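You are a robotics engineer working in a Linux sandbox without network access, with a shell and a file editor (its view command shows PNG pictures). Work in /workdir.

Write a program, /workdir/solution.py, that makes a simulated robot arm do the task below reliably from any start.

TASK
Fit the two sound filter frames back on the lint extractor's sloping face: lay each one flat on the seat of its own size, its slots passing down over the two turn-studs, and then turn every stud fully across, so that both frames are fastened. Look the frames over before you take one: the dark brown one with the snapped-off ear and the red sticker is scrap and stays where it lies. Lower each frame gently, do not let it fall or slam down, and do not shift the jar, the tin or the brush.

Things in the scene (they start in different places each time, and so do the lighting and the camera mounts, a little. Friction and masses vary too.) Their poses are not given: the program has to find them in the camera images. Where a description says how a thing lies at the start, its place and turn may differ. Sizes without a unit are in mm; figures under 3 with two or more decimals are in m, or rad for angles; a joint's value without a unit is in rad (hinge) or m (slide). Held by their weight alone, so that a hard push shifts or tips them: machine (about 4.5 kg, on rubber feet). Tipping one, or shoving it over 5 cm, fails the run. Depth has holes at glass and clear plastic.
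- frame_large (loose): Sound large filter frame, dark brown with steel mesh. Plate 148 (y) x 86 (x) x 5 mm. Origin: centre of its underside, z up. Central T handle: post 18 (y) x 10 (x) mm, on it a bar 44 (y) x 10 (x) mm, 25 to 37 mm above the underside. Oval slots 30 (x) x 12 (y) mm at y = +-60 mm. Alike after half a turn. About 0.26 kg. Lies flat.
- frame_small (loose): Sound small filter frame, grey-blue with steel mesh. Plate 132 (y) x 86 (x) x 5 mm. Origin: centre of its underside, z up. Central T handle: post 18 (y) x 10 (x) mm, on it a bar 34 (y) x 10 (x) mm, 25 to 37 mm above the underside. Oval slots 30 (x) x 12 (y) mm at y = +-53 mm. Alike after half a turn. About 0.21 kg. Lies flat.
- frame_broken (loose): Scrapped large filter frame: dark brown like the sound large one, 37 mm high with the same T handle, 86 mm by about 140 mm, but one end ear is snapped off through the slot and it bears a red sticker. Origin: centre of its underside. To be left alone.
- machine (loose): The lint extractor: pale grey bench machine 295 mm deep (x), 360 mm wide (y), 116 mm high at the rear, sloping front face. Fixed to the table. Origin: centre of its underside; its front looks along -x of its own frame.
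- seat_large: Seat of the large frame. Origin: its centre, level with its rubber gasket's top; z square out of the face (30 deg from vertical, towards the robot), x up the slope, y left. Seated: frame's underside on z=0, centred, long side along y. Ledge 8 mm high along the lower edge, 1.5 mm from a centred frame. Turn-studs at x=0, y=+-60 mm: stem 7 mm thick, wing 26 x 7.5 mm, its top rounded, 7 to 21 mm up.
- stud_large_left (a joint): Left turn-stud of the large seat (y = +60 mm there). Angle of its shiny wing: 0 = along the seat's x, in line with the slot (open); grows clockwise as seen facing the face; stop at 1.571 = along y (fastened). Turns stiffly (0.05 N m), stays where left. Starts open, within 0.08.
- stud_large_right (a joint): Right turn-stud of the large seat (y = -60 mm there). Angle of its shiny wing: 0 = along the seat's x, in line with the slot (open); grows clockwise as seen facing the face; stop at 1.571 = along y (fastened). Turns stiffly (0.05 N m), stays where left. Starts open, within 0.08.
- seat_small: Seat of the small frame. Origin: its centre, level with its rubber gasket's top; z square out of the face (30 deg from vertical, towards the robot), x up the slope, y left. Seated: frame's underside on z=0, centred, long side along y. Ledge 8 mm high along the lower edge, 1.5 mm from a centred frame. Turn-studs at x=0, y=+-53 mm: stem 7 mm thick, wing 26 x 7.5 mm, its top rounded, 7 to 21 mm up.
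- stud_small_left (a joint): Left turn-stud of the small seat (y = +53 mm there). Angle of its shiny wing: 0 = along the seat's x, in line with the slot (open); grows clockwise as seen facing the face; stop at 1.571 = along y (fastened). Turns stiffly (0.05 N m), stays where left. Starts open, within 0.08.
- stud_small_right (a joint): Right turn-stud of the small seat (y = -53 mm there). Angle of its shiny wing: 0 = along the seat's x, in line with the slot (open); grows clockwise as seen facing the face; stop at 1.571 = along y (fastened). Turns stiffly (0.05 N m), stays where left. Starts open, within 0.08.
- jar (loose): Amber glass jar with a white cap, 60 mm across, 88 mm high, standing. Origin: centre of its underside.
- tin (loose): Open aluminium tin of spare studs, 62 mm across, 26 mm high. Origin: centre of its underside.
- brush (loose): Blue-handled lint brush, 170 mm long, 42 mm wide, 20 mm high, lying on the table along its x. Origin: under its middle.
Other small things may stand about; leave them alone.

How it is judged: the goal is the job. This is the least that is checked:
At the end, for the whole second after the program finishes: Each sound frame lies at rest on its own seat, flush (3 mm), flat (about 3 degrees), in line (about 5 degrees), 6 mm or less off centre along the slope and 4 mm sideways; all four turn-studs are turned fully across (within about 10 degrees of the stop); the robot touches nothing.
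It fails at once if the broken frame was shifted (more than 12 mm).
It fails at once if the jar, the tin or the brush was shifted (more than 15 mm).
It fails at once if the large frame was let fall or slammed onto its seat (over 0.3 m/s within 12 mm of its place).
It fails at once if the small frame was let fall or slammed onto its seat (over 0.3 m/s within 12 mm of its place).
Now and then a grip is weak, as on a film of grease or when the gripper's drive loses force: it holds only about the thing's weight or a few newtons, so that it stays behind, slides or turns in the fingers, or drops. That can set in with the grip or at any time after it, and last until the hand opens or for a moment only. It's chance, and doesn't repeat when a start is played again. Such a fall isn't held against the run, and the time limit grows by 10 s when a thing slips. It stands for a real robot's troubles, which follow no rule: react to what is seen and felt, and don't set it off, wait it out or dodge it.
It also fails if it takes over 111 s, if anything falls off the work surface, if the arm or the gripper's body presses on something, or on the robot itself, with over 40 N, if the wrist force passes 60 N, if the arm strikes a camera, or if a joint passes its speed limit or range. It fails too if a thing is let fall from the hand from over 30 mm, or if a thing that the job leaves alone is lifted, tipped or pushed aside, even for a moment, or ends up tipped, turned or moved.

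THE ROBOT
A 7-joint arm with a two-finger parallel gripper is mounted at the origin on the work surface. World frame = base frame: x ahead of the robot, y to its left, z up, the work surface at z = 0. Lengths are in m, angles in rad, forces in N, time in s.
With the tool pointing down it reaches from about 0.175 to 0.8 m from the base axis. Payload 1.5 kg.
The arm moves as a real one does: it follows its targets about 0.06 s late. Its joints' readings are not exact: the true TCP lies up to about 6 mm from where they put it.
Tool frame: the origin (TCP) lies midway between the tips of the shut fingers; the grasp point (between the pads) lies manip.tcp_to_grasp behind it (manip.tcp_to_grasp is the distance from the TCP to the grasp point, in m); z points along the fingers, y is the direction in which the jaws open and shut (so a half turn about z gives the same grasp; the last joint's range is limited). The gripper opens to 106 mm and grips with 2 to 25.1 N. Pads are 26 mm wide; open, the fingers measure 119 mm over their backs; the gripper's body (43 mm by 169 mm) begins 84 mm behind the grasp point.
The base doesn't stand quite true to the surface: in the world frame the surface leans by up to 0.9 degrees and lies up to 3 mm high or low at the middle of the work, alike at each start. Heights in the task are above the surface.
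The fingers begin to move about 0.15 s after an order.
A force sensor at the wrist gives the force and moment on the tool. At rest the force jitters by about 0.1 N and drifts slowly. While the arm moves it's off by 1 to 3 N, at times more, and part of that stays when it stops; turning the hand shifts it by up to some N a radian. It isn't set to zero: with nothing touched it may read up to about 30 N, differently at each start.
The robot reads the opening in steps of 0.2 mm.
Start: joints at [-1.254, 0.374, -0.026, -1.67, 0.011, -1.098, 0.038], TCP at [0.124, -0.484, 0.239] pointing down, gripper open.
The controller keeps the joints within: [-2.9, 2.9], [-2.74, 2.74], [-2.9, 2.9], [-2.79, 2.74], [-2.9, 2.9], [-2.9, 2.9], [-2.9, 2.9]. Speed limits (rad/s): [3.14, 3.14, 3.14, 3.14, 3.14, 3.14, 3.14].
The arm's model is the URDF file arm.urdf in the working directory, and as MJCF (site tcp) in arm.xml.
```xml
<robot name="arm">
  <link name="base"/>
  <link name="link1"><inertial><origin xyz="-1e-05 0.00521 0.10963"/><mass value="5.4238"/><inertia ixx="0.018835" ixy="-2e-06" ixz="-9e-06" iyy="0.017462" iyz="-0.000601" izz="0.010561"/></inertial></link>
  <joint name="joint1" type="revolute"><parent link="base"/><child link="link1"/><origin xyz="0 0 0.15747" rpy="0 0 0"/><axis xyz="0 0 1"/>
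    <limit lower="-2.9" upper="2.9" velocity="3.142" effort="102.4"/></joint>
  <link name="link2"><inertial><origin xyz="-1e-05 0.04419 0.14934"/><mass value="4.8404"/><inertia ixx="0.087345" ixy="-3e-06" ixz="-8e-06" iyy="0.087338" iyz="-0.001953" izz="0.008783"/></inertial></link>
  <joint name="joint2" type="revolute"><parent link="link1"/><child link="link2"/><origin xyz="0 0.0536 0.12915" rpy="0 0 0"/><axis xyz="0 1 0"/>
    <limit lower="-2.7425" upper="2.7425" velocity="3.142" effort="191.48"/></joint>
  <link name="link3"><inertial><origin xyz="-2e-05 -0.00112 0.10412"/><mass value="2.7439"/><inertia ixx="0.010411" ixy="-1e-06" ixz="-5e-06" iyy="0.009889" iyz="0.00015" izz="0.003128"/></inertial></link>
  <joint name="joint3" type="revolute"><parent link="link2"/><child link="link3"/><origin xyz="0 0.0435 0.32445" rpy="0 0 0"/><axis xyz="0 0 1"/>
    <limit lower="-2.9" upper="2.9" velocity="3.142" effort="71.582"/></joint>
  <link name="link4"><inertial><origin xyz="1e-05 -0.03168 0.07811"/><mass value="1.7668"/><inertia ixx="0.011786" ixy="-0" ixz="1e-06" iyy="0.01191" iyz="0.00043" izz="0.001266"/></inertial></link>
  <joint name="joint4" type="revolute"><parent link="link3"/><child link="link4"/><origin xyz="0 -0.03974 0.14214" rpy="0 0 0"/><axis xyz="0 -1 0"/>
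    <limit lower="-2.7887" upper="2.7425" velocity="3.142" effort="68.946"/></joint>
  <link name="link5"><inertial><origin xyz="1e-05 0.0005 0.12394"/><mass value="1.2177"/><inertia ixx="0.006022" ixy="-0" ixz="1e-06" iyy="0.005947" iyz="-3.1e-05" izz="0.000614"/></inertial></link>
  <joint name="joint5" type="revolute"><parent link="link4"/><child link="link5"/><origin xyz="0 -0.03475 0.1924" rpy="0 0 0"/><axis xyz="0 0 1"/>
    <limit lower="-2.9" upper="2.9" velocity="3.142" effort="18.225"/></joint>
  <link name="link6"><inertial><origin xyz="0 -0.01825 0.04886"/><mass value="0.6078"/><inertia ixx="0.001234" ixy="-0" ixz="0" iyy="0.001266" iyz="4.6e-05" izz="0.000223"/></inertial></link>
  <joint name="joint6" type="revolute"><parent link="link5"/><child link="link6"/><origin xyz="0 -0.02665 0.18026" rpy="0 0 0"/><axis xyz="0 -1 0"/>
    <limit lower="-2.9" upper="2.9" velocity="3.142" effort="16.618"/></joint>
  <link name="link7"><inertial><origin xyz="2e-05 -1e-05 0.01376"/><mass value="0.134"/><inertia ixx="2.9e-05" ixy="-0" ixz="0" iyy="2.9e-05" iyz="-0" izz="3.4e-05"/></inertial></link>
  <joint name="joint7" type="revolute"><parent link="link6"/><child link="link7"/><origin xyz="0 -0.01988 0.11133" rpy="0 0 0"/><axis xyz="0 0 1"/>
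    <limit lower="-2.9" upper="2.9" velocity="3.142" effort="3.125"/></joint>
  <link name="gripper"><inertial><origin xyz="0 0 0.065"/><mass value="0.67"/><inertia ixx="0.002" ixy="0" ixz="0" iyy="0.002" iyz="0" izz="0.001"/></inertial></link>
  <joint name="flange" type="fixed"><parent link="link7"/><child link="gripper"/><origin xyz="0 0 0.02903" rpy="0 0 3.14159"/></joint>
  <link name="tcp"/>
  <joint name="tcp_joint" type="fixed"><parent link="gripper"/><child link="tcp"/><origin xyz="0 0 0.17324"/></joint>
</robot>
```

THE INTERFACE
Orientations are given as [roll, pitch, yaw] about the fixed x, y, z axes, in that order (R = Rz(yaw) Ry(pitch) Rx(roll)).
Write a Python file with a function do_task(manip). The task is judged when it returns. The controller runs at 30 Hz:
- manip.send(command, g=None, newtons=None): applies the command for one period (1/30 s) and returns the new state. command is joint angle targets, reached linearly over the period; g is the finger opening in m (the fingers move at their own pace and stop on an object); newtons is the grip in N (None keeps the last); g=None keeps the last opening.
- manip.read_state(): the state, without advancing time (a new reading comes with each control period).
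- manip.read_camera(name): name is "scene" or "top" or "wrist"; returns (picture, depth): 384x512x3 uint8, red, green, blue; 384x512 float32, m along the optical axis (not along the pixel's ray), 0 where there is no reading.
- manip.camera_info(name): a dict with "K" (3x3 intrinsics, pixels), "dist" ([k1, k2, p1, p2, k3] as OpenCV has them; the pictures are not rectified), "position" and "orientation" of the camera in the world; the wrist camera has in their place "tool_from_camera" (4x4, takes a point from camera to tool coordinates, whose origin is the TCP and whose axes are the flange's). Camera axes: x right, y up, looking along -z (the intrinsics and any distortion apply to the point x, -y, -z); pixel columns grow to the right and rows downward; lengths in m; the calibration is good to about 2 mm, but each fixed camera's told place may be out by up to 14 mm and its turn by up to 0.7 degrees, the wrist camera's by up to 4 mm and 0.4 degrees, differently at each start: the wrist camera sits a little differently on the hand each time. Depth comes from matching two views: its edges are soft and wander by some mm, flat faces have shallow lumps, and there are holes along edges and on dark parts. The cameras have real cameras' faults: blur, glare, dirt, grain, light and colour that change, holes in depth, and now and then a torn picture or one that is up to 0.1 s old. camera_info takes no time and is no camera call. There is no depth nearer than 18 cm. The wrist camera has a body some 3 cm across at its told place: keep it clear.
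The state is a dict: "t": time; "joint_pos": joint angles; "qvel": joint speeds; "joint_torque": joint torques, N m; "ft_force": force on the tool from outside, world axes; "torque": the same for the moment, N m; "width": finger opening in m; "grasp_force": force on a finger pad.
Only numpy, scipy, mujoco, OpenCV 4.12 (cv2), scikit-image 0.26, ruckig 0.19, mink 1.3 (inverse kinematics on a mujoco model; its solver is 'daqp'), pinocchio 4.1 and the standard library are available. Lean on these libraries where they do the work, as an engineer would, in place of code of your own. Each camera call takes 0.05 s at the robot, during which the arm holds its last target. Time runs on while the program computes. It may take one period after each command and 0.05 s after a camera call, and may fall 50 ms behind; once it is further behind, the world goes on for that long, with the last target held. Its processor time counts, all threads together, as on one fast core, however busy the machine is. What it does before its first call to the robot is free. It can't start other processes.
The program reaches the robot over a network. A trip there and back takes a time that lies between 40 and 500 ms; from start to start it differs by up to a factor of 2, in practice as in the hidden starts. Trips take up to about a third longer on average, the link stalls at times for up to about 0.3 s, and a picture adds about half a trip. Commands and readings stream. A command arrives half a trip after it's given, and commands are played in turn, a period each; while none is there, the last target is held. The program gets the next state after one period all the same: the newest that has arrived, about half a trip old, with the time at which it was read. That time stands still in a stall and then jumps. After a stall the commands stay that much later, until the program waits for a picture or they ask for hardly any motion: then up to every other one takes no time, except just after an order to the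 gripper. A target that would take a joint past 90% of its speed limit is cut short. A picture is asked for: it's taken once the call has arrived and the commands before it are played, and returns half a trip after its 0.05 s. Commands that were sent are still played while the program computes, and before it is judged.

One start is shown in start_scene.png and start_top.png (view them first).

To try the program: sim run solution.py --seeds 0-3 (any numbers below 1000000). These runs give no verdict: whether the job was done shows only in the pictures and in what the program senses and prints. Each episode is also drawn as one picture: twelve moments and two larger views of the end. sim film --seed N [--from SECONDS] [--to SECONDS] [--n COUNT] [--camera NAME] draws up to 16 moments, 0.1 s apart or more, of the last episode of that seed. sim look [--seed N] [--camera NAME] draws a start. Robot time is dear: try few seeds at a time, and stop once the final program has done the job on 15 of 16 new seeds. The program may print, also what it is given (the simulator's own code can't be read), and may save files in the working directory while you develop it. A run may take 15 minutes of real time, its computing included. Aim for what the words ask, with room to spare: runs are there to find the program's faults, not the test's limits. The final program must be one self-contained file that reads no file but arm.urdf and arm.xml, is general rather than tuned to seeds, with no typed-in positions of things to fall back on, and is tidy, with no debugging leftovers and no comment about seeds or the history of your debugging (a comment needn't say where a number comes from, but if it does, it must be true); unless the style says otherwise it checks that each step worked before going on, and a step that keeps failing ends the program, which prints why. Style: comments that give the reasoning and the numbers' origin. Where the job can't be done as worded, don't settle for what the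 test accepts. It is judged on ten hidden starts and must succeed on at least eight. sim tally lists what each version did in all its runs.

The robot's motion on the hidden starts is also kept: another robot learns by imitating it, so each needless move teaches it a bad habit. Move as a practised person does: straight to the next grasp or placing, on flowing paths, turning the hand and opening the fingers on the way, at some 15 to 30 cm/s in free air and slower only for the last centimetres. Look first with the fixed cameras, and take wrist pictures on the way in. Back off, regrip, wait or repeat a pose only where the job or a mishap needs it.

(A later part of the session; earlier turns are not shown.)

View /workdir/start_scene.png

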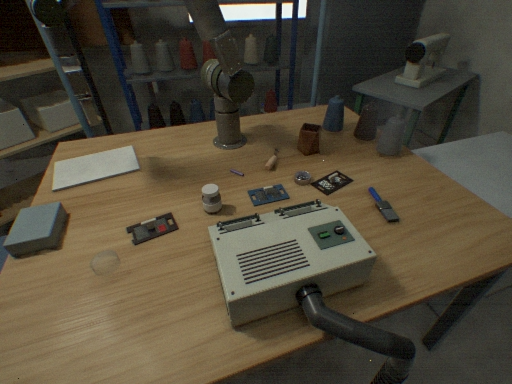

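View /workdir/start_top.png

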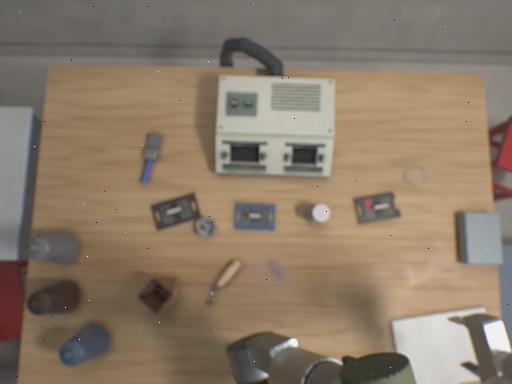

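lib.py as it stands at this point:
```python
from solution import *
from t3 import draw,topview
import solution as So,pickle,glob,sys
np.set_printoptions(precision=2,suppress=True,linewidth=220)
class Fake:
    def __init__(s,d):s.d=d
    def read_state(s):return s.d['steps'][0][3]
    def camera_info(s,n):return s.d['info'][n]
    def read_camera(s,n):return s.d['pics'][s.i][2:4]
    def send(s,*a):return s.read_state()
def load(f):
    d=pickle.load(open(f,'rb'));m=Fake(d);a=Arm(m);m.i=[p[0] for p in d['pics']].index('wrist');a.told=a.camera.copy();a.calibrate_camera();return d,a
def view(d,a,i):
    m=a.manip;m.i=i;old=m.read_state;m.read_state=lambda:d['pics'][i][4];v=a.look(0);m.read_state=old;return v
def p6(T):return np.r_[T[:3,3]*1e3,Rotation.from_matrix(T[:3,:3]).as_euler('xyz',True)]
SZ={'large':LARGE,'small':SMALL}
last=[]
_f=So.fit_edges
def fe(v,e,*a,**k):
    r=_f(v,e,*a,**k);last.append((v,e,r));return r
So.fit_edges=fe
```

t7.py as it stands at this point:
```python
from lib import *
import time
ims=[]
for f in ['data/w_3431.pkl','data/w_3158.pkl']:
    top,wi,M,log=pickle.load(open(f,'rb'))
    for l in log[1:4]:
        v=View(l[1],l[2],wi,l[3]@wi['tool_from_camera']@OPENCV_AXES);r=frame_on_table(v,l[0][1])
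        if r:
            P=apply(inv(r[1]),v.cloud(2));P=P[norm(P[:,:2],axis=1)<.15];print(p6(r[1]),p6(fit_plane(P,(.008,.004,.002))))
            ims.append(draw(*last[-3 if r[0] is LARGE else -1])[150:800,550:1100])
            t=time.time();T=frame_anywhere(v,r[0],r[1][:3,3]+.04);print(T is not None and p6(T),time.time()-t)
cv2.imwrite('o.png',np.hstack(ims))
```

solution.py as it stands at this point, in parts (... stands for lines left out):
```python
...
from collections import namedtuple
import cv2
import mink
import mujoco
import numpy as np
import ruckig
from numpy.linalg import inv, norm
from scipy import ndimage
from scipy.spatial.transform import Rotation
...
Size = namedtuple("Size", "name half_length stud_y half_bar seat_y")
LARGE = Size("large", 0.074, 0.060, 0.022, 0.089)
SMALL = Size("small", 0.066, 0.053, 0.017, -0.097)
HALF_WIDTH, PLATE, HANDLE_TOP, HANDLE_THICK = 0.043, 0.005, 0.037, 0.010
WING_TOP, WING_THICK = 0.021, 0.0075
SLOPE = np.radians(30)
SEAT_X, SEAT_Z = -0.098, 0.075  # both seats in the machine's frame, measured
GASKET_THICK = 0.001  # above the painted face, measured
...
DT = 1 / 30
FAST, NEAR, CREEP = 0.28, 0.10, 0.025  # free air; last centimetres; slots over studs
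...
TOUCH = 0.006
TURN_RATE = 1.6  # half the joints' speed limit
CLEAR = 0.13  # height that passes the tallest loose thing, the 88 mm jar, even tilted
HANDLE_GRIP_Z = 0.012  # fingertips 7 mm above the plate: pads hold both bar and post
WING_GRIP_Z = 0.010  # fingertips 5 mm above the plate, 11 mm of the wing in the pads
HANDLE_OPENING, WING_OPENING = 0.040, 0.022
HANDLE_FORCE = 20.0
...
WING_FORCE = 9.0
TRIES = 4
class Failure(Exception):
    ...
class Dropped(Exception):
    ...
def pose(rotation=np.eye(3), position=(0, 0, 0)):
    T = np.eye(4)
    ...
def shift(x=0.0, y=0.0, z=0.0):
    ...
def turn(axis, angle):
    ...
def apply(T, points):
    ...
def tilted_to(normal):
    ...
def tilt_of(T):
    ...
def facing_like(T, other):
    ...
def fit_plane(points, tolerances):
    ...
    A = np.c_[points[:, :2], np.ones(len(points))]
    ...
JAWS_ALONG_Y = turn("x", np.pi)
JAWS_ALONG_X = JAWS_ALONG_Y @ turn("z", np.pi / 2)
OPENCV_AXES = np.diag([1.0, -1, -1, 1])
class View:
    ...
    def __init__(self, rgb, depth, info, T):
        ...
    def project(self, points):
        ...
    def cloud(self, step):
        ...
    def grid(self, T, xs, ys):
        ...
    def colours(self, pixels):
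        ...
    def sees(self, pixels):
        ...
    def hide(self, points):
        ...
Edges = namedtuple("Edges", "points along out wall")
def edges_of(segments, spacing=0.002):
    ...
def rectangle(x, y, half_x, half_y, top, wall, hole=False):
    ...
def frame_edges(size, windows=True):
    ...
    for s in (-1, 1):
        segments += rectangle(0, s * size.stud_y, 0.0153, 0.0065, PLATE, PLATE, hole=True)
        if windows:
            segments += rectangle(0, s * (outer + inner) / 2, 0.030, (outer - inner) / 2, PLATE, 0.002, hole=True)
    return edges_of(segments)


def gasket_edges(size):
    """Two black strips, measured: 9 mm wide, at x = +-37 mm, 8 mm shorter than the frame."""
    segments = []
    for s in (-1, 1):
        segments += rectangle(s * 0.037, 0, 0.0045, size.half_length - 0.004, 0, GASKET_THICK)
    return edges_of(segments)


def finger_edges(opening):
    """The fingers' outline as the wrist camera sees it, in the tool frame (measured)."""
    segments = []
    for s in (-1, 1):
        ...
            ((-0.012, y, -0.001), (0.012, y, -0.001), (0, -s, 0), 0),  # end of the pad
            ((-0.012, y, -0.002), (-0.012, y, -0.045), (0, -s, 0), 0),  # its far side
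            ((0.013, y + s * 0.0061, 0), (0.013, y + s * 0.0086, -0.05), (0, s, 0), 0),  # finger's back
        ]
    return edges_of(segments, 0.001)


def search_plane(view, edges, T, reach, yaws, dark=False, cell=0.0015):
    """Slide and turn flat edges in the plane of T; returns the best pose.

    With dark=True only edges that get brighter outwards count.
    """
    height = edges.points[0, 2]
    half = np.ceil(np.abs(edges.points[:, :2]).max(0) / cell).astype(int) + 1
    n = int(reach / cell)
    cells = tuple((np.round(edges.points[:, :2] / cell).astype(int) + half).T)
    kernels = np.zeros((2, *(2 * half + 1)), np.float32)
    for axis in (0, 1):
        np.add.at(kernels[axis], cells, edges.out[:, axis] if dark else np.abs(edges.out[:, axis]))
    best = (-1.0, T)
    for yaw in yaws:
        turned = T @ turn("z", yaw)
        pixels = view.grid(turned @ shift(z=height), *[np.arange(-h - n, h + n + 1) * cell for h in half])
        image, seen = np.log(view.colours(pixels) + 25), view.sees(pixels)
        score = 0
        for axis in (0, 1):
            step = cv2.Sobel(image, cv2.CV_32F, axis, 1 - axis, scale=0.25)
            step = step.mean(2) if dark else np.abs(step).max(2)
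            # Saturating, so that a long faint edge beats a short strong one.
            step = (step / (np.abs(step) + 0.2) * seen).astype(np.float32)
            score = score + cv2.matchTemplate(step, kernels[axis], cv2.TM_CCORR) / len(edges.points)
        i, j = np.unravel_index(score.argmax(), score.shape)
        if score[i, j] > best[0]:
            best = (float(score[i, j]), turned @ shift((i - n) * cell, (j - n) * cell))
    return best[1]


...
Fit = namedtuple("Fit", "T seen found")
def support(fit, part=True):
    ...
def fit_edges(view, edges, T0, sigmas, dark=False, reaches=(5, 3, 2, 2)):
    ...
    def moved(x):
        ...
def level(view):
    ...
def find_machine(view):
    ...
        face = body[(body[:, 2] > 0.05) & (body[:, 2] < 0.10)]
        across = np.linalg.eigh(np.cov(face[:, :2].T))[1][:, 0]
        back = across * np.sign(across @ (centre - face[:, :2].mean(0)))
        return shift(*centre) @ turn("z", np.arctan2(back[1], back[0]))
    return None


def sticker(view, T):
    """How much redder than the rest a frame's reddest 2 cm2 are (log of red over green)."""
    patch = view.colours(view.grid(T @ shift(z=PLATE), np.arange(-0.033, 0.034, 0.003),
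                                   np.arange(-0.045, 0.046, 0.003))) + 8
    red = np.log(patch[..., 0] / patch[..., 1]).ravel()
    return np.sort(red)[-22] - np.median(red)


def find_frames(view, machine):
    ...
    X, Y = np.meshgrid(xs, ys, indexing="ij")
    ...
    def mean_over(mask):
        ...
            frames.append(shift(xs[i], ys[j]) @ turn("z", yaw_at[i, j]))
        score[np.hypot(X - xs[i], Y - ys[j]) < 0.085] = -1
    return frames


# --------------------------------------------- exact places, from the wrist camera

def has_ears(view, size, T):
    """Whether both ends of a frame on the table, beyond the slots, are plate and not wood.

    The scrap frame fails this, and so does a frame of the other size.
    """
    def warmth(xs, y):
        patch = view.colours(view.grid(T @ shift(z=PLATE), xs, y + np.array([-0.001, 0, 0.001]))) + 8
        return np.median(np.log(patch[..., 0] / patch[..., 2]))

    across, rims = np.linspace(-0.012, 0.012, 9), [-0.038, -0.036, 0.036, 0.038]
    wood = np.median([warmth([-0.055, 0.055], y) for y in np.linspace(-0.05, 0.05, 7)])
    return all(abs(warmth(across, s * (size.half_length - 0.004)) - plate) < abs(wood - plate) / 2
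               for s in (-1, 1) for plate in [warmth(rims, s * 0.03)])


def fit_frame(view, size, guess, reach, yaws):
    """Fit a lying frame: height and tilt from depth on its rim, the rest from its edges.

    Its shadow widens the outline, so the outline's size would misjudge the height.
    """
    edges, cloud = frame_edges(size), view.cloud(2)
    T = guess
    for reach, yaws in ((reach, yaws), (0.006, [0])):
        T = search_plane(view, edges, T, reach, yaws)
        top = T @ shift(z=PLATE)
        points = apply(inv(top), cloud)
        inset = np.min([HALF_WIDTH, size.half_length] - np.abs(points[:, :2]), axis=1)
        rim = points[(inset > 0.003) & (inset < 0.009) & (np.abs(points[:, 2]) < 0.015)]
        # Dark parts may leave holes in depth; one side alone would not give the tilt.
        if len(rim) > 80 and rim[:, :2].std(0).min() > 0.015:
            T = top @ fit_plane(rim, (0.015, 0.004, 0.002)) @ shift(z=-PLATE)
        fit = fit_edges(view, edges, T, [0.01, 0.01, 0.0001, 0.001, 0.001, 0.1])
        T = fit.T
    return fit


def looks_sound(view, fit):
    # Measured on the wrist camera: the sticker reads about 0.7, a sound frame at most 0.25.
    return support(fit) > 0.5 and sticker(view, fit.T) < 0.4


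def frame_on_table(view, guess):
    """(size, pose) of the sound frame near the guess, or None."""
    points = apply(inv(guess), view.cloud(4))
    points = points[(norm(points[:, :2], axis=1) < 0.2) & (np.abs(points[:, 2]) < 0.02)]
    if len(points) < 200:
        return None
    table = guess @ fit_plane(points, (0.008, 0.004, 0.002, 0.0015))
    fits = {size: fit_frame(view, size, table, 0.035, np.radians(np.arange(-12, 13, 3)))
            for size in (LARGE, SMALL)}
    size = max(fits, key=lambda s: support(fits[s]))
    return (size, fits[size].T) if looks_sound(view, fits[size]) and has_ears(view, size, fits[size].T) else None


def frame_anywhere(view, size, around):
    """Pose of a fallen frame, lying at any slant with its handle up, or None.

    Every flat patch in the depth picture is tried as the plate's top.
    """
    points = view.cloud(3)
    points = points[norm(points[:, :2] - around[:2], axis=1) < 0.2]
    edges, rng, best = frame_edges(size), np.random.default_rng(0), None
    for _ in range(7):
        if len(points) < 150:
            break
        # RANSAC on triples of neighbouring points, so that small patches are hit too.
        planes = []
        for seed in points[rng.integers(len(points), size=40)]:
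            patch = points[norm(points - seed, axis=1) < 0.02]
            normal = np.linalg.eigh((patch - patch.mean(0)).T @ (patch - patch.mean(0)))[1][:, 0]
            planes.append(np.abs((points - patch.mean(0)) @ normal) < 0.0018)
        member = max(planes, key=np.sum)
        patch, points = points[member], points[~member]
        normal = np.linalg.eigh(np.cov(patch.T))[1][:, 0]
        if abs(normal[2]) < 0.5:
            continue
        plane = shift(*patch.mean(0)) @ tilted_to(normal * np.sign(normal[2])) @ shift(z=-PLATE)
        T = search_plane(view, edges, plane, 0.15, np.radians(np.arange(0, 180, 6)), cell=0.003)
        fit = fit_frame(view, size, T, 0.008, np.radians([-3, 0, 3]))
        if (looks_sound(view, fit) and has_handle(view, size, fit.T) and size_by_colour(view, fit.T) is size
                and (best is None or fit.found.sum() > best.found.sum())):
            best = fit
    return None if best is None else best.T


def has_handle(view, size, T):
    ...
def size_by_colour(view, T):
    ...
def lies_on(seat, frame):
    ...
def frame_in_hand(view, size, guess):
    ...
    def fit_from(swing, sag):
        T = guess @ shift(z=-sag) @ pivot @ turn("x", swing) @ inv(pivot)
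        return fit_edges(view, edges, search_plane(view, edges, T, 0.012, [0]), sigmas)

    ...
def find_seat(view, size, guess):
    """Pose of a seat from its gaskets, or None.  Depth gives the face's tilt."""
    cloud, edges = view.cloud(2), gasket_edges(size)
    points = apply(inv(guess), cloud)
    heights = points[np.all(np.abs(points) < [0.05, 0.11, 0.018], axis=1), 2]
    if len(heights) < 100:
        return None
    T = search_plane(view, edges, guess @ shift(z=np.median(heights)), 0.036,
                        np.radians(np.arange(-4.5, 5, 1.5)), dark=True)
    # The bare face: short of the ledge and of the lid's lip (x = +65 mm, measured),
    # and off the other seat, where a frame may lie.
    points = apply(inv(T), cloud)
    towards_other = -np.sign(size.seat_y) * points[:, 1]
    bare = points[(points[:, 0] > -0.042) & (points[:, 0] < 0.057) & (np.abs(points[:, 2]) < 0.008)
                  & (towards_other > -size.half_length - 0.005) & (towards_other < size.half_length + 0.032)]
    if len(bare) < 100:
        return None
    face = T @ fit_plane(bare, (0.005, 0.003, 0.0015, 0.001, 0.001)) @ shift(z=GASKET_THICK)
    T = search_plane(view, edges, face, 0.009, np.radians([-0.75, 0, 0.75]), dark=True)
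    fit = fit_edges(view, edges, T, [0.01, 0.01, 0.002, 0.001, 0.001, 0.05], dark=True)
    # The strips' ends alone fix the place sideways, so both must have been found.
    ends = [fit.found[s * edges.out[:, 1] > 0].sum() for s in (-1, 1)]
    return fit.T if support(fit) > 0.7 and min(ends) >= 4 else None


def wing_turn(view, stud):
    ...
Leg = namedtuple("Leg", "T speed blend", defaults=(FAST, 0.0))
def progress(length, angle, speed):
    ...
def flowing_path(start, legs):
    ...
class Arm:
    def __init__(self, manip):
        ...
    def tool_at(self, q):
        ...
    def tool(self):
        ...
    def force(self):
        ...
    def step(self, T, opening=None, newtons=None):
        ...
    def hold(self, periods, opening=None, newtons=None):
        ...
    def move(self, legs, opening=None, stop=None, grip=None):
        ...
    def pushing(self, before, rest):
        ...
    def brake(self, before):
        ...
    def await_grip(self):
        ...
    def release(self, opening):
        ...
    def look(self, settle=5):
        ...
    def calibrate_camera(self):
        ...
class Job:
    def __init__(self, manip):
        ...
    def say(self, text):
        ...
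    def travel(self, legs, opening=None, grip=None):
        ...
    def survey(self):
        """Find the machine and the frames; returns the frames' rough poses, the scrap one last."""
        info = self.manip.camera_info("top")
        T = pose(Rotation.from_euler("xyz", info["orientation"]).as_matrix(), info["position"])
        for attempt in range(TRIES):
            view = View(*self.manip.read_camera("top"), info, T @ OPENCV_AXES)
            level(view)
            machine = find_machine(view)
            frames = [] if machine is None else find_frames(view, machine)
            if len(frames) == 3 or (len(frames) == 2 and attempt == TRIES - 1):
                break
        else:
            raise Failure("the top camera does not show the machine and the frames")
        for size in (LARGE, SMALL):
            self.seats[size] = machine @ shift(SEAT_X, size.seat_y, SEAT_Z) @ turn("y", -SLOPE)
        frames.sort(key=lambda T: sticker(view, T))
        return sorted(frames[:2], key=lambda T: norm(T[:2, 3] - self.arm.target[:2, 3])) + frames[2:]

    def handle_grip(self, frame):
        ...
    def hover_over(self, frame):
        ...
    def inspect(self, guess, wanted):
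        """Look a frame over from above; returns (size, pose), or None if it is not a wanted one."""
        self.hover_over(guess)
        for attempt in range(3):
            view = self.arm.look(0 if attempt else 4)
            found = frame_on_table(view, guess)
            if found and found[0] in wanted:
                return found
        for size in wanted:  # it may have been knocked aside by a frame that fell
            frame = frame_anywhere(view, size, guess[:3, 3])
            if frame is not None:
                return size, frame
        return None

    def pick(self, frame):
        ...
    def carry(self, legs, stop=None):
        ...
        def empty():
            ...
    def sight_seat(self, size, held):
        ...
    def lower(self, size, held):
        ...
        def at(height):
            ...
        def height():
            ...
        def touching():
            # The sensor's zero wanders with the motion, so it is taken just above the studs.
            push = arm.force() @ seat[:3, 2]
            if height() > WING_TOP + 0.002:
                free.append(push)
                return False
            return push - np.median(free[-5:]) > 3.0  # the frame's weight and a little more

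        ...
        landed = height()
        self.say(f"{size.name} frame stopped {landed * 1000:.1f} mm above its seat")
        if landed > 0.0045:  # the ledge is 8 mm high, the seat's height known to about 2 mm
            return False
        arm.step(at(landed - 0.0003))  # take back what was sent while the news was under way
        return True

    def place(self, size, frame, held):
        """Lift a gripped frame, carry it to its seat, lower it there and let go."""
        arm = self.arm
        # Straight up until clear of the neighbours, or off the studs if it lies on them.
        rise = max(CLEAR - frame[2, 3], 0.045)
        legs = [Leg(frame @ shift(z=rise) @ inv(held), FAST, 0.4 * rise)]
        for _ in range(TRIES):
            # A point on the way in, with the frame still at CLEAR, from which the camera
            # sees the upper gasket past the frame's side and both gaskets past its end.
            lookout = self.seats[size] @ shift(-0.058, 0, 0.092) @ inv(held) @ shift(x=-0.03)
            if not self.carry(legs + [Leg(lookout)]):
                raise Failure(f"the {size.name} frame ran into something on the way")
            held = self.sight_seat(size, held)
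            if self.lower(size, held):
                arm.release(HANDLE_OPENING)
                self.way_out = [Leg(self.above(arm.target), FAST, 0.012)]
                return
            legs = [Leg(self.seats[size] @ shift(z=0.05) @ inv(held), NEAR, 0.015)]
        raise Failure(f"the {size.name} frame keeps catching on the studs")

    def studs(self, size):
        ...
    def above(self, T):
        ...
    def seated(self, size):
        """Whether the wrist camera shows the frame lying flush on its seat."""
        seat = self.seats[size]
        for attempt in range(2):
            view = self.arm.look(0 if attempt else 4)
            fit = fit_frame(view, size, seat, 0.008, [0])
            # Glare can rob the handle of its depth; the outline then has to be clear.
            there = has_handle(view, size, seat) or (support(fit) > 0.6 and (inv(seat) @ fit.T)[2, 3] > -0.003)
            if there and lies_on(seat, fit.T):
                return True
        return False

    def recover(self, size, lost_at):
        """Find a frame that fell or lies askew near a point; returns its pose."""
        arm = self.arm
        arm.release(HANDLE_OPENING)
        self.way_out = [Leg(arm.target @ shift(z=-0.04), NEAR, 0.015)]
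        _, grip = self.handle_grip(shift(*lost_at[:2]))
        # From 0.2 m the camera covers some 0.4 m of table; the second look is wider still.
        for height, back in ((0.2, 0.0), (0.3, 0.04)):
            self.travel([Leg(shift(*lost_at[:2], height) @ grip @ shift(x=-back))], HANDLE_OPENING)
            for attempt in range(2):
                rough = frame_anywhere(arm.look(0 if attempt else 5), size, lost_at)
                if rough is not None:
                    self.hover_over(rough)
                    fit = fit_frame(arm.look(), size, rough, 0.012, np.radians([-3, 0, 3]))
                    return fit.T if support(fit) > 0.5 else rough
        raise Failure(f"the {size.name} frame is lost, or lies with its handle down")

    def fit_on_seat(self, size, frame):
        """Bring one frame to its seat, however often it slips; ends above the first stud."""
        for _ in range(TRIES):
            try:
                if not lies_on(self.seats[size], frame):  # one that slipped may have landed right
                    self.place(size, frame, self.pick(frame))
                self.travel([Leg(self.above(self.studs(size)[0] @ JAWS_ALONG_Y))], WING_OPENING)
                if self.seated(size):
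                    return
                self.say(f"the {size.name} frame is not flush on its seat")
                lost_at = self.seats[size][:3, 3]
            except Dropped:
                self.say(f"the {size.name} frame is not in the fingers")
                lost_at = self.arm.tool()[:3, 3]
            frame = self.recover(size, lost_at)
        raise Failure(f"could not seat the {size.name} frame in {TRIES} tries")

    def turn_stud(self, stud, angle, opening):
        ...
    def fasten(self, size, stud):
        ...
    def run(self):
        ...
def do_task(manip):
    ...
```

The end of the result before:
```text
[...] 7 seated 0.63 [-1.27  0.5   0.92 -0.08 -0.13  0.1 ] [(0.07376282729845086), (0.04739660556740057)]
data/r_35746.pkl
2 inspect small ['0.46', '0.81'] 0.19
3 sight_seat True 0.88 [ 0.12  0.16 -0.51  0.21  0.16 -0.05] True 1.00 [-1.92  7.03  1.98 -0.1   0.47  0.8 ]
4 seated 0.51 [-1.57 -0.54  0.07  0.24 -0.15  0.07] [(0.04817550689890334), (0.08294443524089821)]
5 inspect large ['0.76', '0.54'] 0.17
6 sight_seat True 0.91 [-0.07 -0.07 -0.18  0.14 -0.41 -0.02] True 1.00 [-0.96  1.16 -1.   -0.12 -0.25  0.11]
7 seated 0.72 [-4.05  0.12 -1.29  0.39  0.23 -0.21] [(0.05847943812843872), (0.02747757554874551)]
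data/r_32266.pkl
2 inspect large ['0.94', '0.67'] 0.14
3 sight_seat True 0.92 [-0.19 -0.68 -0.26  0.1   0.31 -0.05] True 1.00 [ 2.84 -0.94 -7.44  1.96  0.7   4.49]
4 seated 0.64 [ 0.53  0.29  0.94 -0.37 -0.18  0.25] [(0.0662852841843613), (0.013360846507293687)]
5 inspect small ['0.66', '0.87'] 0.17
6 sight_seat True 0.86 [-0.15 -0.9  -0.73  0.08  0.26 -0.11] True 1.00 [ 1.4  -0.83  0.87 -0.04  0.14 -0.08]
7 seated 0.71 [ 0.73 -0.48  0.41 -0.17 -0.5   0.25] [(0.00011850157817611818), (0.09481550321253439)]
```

```bash
cd /workdir; python - <<'E'
exec(open('ed.py').read())
between("def has_ears","def fit_frame",'''def has_ears(view, size, T):
    """Whether both ends of a frame on the table, beyond the slots, are plate and not wood.

    The scrap frame lacks one.  Colour or height may vouch for an ear, as glare
    spoils the one and dark plastic the other.
    """
    def warmth(xs, y):
        patch = view.colours(view.grid(T @ shift(z=PLATE), xs, y + np.array([-0.001, 0, 0.001]))) + 8
        return np.median(np.log(patch[..., 0] / patch[..., 2]))

    points = apply(inv(T), view.cloud(1))
    wood = np.median([warmth([-0.055, 0.055], y) for y in np.linspace(-0.05, 0.05, 7)])
    for s in (-1, 1):
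        y = s * (size.half_length - 0.004)
        plate = warmth([-0.038, -0.036, 0.036, 0.038], s * 0.03)
        heights = points[(np.abs(points[:, 0]) < 0.012) & (np.abs(points[:, 1] - y) < 0.002), 2]
        if not (abs(warmth(np.linspace(-0.012, 0.012, 9), y) - plate) < abs(wood - plate) / 2
                or (len(heights) > 15 and np.median(heights) > PLATE / 2)):
            return False
    return True


''')
between("def looks_sound","def frame_on_table",'''def looks_sound(view, size, fit):
    # In wrist pictures the sticker reads about 0.7, a sound frame at most 0.25.
    on_table = tilt_of(fit.T) < np.radians(3) and fit.T[2, 3] < 0.015
    return (support(fit) > 0.5 and sticker(view, fit.T) < 0.45
            and (not on_table or has_ears(view, size, fit.T)))


''')
between("    size = max(fits","def frame_anywhere",'''    # The outlines differ by only 8 mm an end, so the colour has a vote too.
    size = max(fits, key=lambda s: support(fits[s]) + 0.15 * (size_by_colour(view, fits[s].T) is s))
    return (size, fits[size].T) if looks_sound(view, size, fits[size]) else None


''')
rep("if (looks_sound(view, fit) and has_handle(view, size, fit.T) and size_by_colour(view, fit.T) is size\n                and (best is None or fit.found.sum() > best.found.sum())):",
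"if ((best is None or fit.found.sum() > best.found.sum()) and looks_sound(view, size, fit)\n                and has_handle(view, size, fit.T) and size_by_colour(view, fit.T) is size):")
rep("self.place(size, frame, self.pick(frame))","self.place(size, self.pick(frame))")
rep("def place(self, size, frame, held):","def place(self, size, held):")
rep('''        rise = max(CLEAR - frame[2, 3], 0.045)
''','''        frame = arm.target @ held
        rise = max(CLEAR - frame[2, 3], 0.045)
''')
rep('''            return push - np.median(free[-5:]) > 3.0  # the frame's weight and a little more
''','''            # 3 N is the frame's weight and a little more.  Higher up a false alarm
            # would mean a fall, so there it takes twice the sensor's error in motion.
            return push - np.median(free[-5:]) > (3.0 if height() < 0.001 else 6.0)
''')
between("    def recover(","    def fit_on_seat",'''    def look_closer(self, size, rough):
        """Measure a roughly known frame from above its handle; None if it is not there."""
        self.hover_over(rough)
        view = self.arm.look()
        fit = fit_frame(view, size, rough, 0.02, np.radians(np.arange(-9, 10, 3)))
        return fit.T if looks_sound(view, size, fit) and has_handle(view, size, fit.T) else None

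    def recover(self, size, last, lost_at):
        """Find a frame, last seen lying at `last`, that fell or lies askew near a point."""
        arm = self.arm
        arm.release(HANDLE_OPENING)
        if arm.target[2, 3] < CLEAR + 0.03 and norm(arm.target[:2, 3] - last[:2, 3]) > 0.03:
            self.way_out = [Leg(arm.target @ shift(z=-0.04), FAST, 0.015)]
        if norm(lost_at[:2] - last[:2, 3]) < 0.03:  # it most likely just stayed behind
            frame = self.look_closer(size, last)
            if frame is not None:
                return frame
        _, grip = self.handle_grip(shift(*lost_at[:2]))
        # From 0.2 m the camera covers some 0.4 m of table; the second look is wider still.
        for height, back in ((0.2, 0.0), (0.3, 0.04)):
            self.travel([Leg(shift(*lost_at[:2], height) @ grip @ shift(x=-back))], HANDLE_OPENING)
            for attempt in range(2):
                rough = frame_anywhere(arm.look(0 if attempt else 5), size, lost_at)
                if rough is not None:
                    frame = self.look_closer(size, rough)
                    return rough if frame is None else frame
        raise Failure(f"the {size.name} frame is lost, or lies with its handle down")

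''')
rep("self.recover(size, lost_at)","self.recover(size, frame, lost_at)")
rep('''            frame = frame_anywhere(view, size, guess[:3, 3])
            if frame is not None:''','''            rough = frame_anywhere(view, size, guess[:3, 3])
            frame = None if rough is None else self.look_closer(size, rough)
            if frame is not None:''')
rep("TRIES = 4","TRIES = 5")
rep('''def gasket_edges(size):
    """Two black strips, measured: 9 mm wide, at x = +-37 mm, 8 mm shorter than the frame."""
    segments = []
    for s in (-1, 1):
        segments += rectangle(s * 0.037, 0, 0.0045, size.half_length - 0.004, 0, GASKET_THICK)
    return edges_of(segments)
''','''def gaskets(size, y=0.0):
    """Two black strips, measured: 9 mm wide, at x = +-37 mm, 8 mm shorter than the frame."""
    for s in (-1, 1):
        yield from rectangle(s * 0.037, y, 0.0045, size.half_length - 0.004, 0, GASKET_THICK)
''')
rep("gasket_edges(size)","edges_of(gaskets(size))")
rep('''def sticker(''','''def find_face(view, machine):
    """The sloping face, level with the gaskets; they show its turn better than depth does."""
    edges = edges_of([segment for size in (LARGE, SMALL) for segment in gaskets(size, size.seat_y)])
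    turns = [machine @ turn("z", yaw) @ shift(SEAT_X, 0, SEAT_Z) @ turn("y", -SLOPE)
             for yaw in np.radians(np.arange(-7, 7.1, 1))]
    return search_plane(view, edges, turns, 0.02, dark=True)


def sticker(''')
between("def search_plane","    height = edges",'''def turns_of(T, span, step):
    """T turned about its own z in steps up to +-span (degrees)."""
    return [T @ turn("z", yaw) for yaw in np.radians(np.arange(-span, span + step / 2, step))]


def search_plane(view, edges, starts, reach, dark=False, cell=0.0015):
    """Slide flat edges about in the plane of each starting pose; returns the best match.

    With dark=True only edges that get brighter outwards count.
    """
''')
rep('''    best = (-1.0, T)
    for yaw in yaws:
        turned = T @ turn("z", yaw)
''','''    best = (-1.0, None)
    for T in starts:
''')
rep("view.grid(turned @","view.grid(T @");rep("turned @ shift((i","T @ shift((i")
rep("def fit_frame(view, size, guess, reach, yaws):","def fit_frame(view, size, guess, reach, span):")
rep('''    for reach, yaws in ((reach, yaws), (0.006, [0])):
        T = search_plane(view, edges, T, reach, yaws)''','''    for reach, span in ((reach, span), (0.006, 0)):
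        T = search_plane(view, edges, turns_of(T, span, 3), reach)''')
rep('''fit_frame(view, size, table, 0.035, np.radians(np.arange(-12, 13, 3)))
            for''','''fit_frame(view, size, table, 0.04, 12) for''')
rep("search_plane(view, edges, plane, 0.15, np.radians(np.arange(0, 180, 6)), cell=0.003)","search_plane(view, edges, turns_of(plane, 87, 6), 0.15, cell=0.003)")
rep("0.008, np.radians([-3, 0, 3]))","0.008, 3)");rep("0.008, [0])","0.008, 0)");rep("0.02, np.radians(np.arange(-9, 10, 3)))","0.02, 9)")
rep("search_plane(view, edges, T, 0.012, [0])","search_plane(view, edges, [T], 0.012)")
rep('''search_plane(view, edges, guess @ shift(z=np.median(heights)), 0.036,
                        np.radians(np.arange(-4.5, 5, 1.5)), dark=True)''','''search_plane(view, edges, turns_of(guess @ shift(z=np.median(heights)), 6, 1.5), 0.036, dark=True)''')
rep("search_plane(view, edges, face, 0.009, np.radians([-0.75, 0, 0.75]), dark=True)","search_plane(view, edges, turns_of(face, 0.75, 0.75), 0.009, dark=True)")
rep("[0.05, 0.11, 0.018]","[0.05, 0.11, 0.022]")
rep('''        for size in (LARGE, SMALL):
            self.seats[size] = machine @ shift(SEAT_X, size.seat_y, SEAT_Z) @ turn("y", -SLOPE)
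''','''        face = find_face(view, machine)
        self.seats = {size: face @ shift(y=size.seat_y) for size in (LARGE, SMALL)}
''')
done()
E
sed -i 's/S,.008,\[0\])/S,.008,0)/' replay.py
cat > t9.py <<'E'
from lib import *
for f in sorted(glob.glob('data/r_*')):
    d,a=load(f);v=topview(d['info']['top'],*d['pics'][0][2:4]);M=find_machine(v);F=find_face(v,M)
    n=[n for n in d['notes'] if n[0]=='lower']
    if n:
        z=SZ[n[0][5][0]];S=n[0][-1][z.name]@shift(y=-z.seat_y)
        print(f,p6(inv(M@shift(SEAT_X,0,SEAT_Z)@turn('y',-SLOPE))@S)[[0,1,2,5]],p6(inv(F)@S)[[0,1,2,5]],[round(float(sticker(v,T)),2) for T in find_frames(v,M)],end=' ')
    for n in d['notes']:
        if n[0]=='inspect':
            r=frame_on_table(view(d,a,n[3]),n[5][0]);print(r and (r[0].name,p6(inv(n[5][0])@r[1])[[0,1,5]].round()),end=' ')
    print()
for f in ['data/w_3431.pkl','data/w_3158.pkl']:
    top,wi,M,log=pickle.load(open(f,'rb'))
    for l in log[1:4]:
        v=View(l[1],l[2],wi,l[3]@wi['tool_from_camera']@OPENCV_AXES);r=frame_on_table(v,l[0][1])
        print(r and r[0].name,[has_ears(v,z,fit_frame(v,z,l[0][1],.04,12).T) for z in(LARGE,SMALL)],[frame_anywhere(v,z,l[0][1][:3,3]) is not None for z in (LARGE,SMALL)])
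E
python t9.py | sed 's/array//g'
```

```text
data/r_31051.pkl [ 1.69 11.46 -3.1  -0.39] [ 4.53  8.3  -3.    0.48] [0.05, 0.08, 0.56] ('large', ([7., 4., 1.])) ('small', ([ 1.,  9., -1.])) 
data/r_31582.pkl [ 5.47 -9.7  -3.23 -1.45] [ 13.31 -14.39  -3.42   0.3 ] [0.05, 0.13, 0.6] ('small', ([ 10., -20.,  -2.])) ('large', ([ 13., -14.,  -4.])) 
data/r_31851.pkl [ 5.09  9.28 -5.03  0.77] [ 9.59  6.28 -5.03  0.77] [0.05, 0.08, 0.57] ('small', ([16.,  2., -2.])) ('large', ([ 2., -1.,  0.])) 
data/r_32266.pkl [  9.76  -0.61 -10.49   4.49] [ 14.5    6.74 -10.63   0.12] [0.05, 0.03, 0.43] ('large', ([14., 19.,  1.])) ('small', ([14., 11., -3.])) 
('large', ([0., 9., 5.])) 
data/r_33435.pkl [-12.17  -2.04   6.16   2.11] [-7.67  1.86  6.16  0.36] [0.08, 0.08, 0.4] ('small', ([-6.,  1.,  0.])) ('large', ([-11.,  -3.,   1.])) 
data/r_33546.pkl [-24.81  -5.89  13.93   3.83] [-5.39  1.45 13.99  0.35] [0.07, 0.08, 0.51] ('small', ([-9., -9., -3.])) ('large', ([-17.,   5.,   0.])) 
data/r_34312.pkl [-9.6  -2.19  4.34  2.88] [-3.61  4.59  4.35  1.15] [0.05, 0.6, 0.06] ('large', ([-4.,  3.,  2.])) ('small', ([-13.,  -4.,  -0.])) 
data/r_34645.pkl [-1.35 16.11  0.26  1.44] [ 3.41 14.84  0.11  0.57] [0.07, 0.09, 0.32] ('large', ([ 2., 16., -2.])) ('small', ([ 2., 12., -1.])) 
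data/r_35176.pkl [-6.15  7.07  1.69  2.85] [ 3.3  12.51  1.43  0.23] [0.06, 0.08, 0.52] ('small', ([ 5., 13., -0.])) ('large', ([-3., 10., -1.])) 
data/r_35354.pkl [-8.7  17.58  5.72  0.12] [9.3  8.58 5.72 0.12] [0.08, 0.1, 0.5] ('small', ([ 9.,  3., -4.])) ('large', ([3., 9., 3.])) 
data/r_35746.pkl [-3.28  7.02  1.82  0.8 ] [4.22 4.02 1.82 0.8 ] [0.06, 0.08, 0.54] ('small', ([7., 4., 0.])) ('large', ([ 4.,  5., -0.])) 
None [False, False] [False, False]
large [True, False] [True, False]
small [False, True] [False, True]
small [True, True] [False, True]
None [False, True] [False, False]
large [True, True] [True, False]
```

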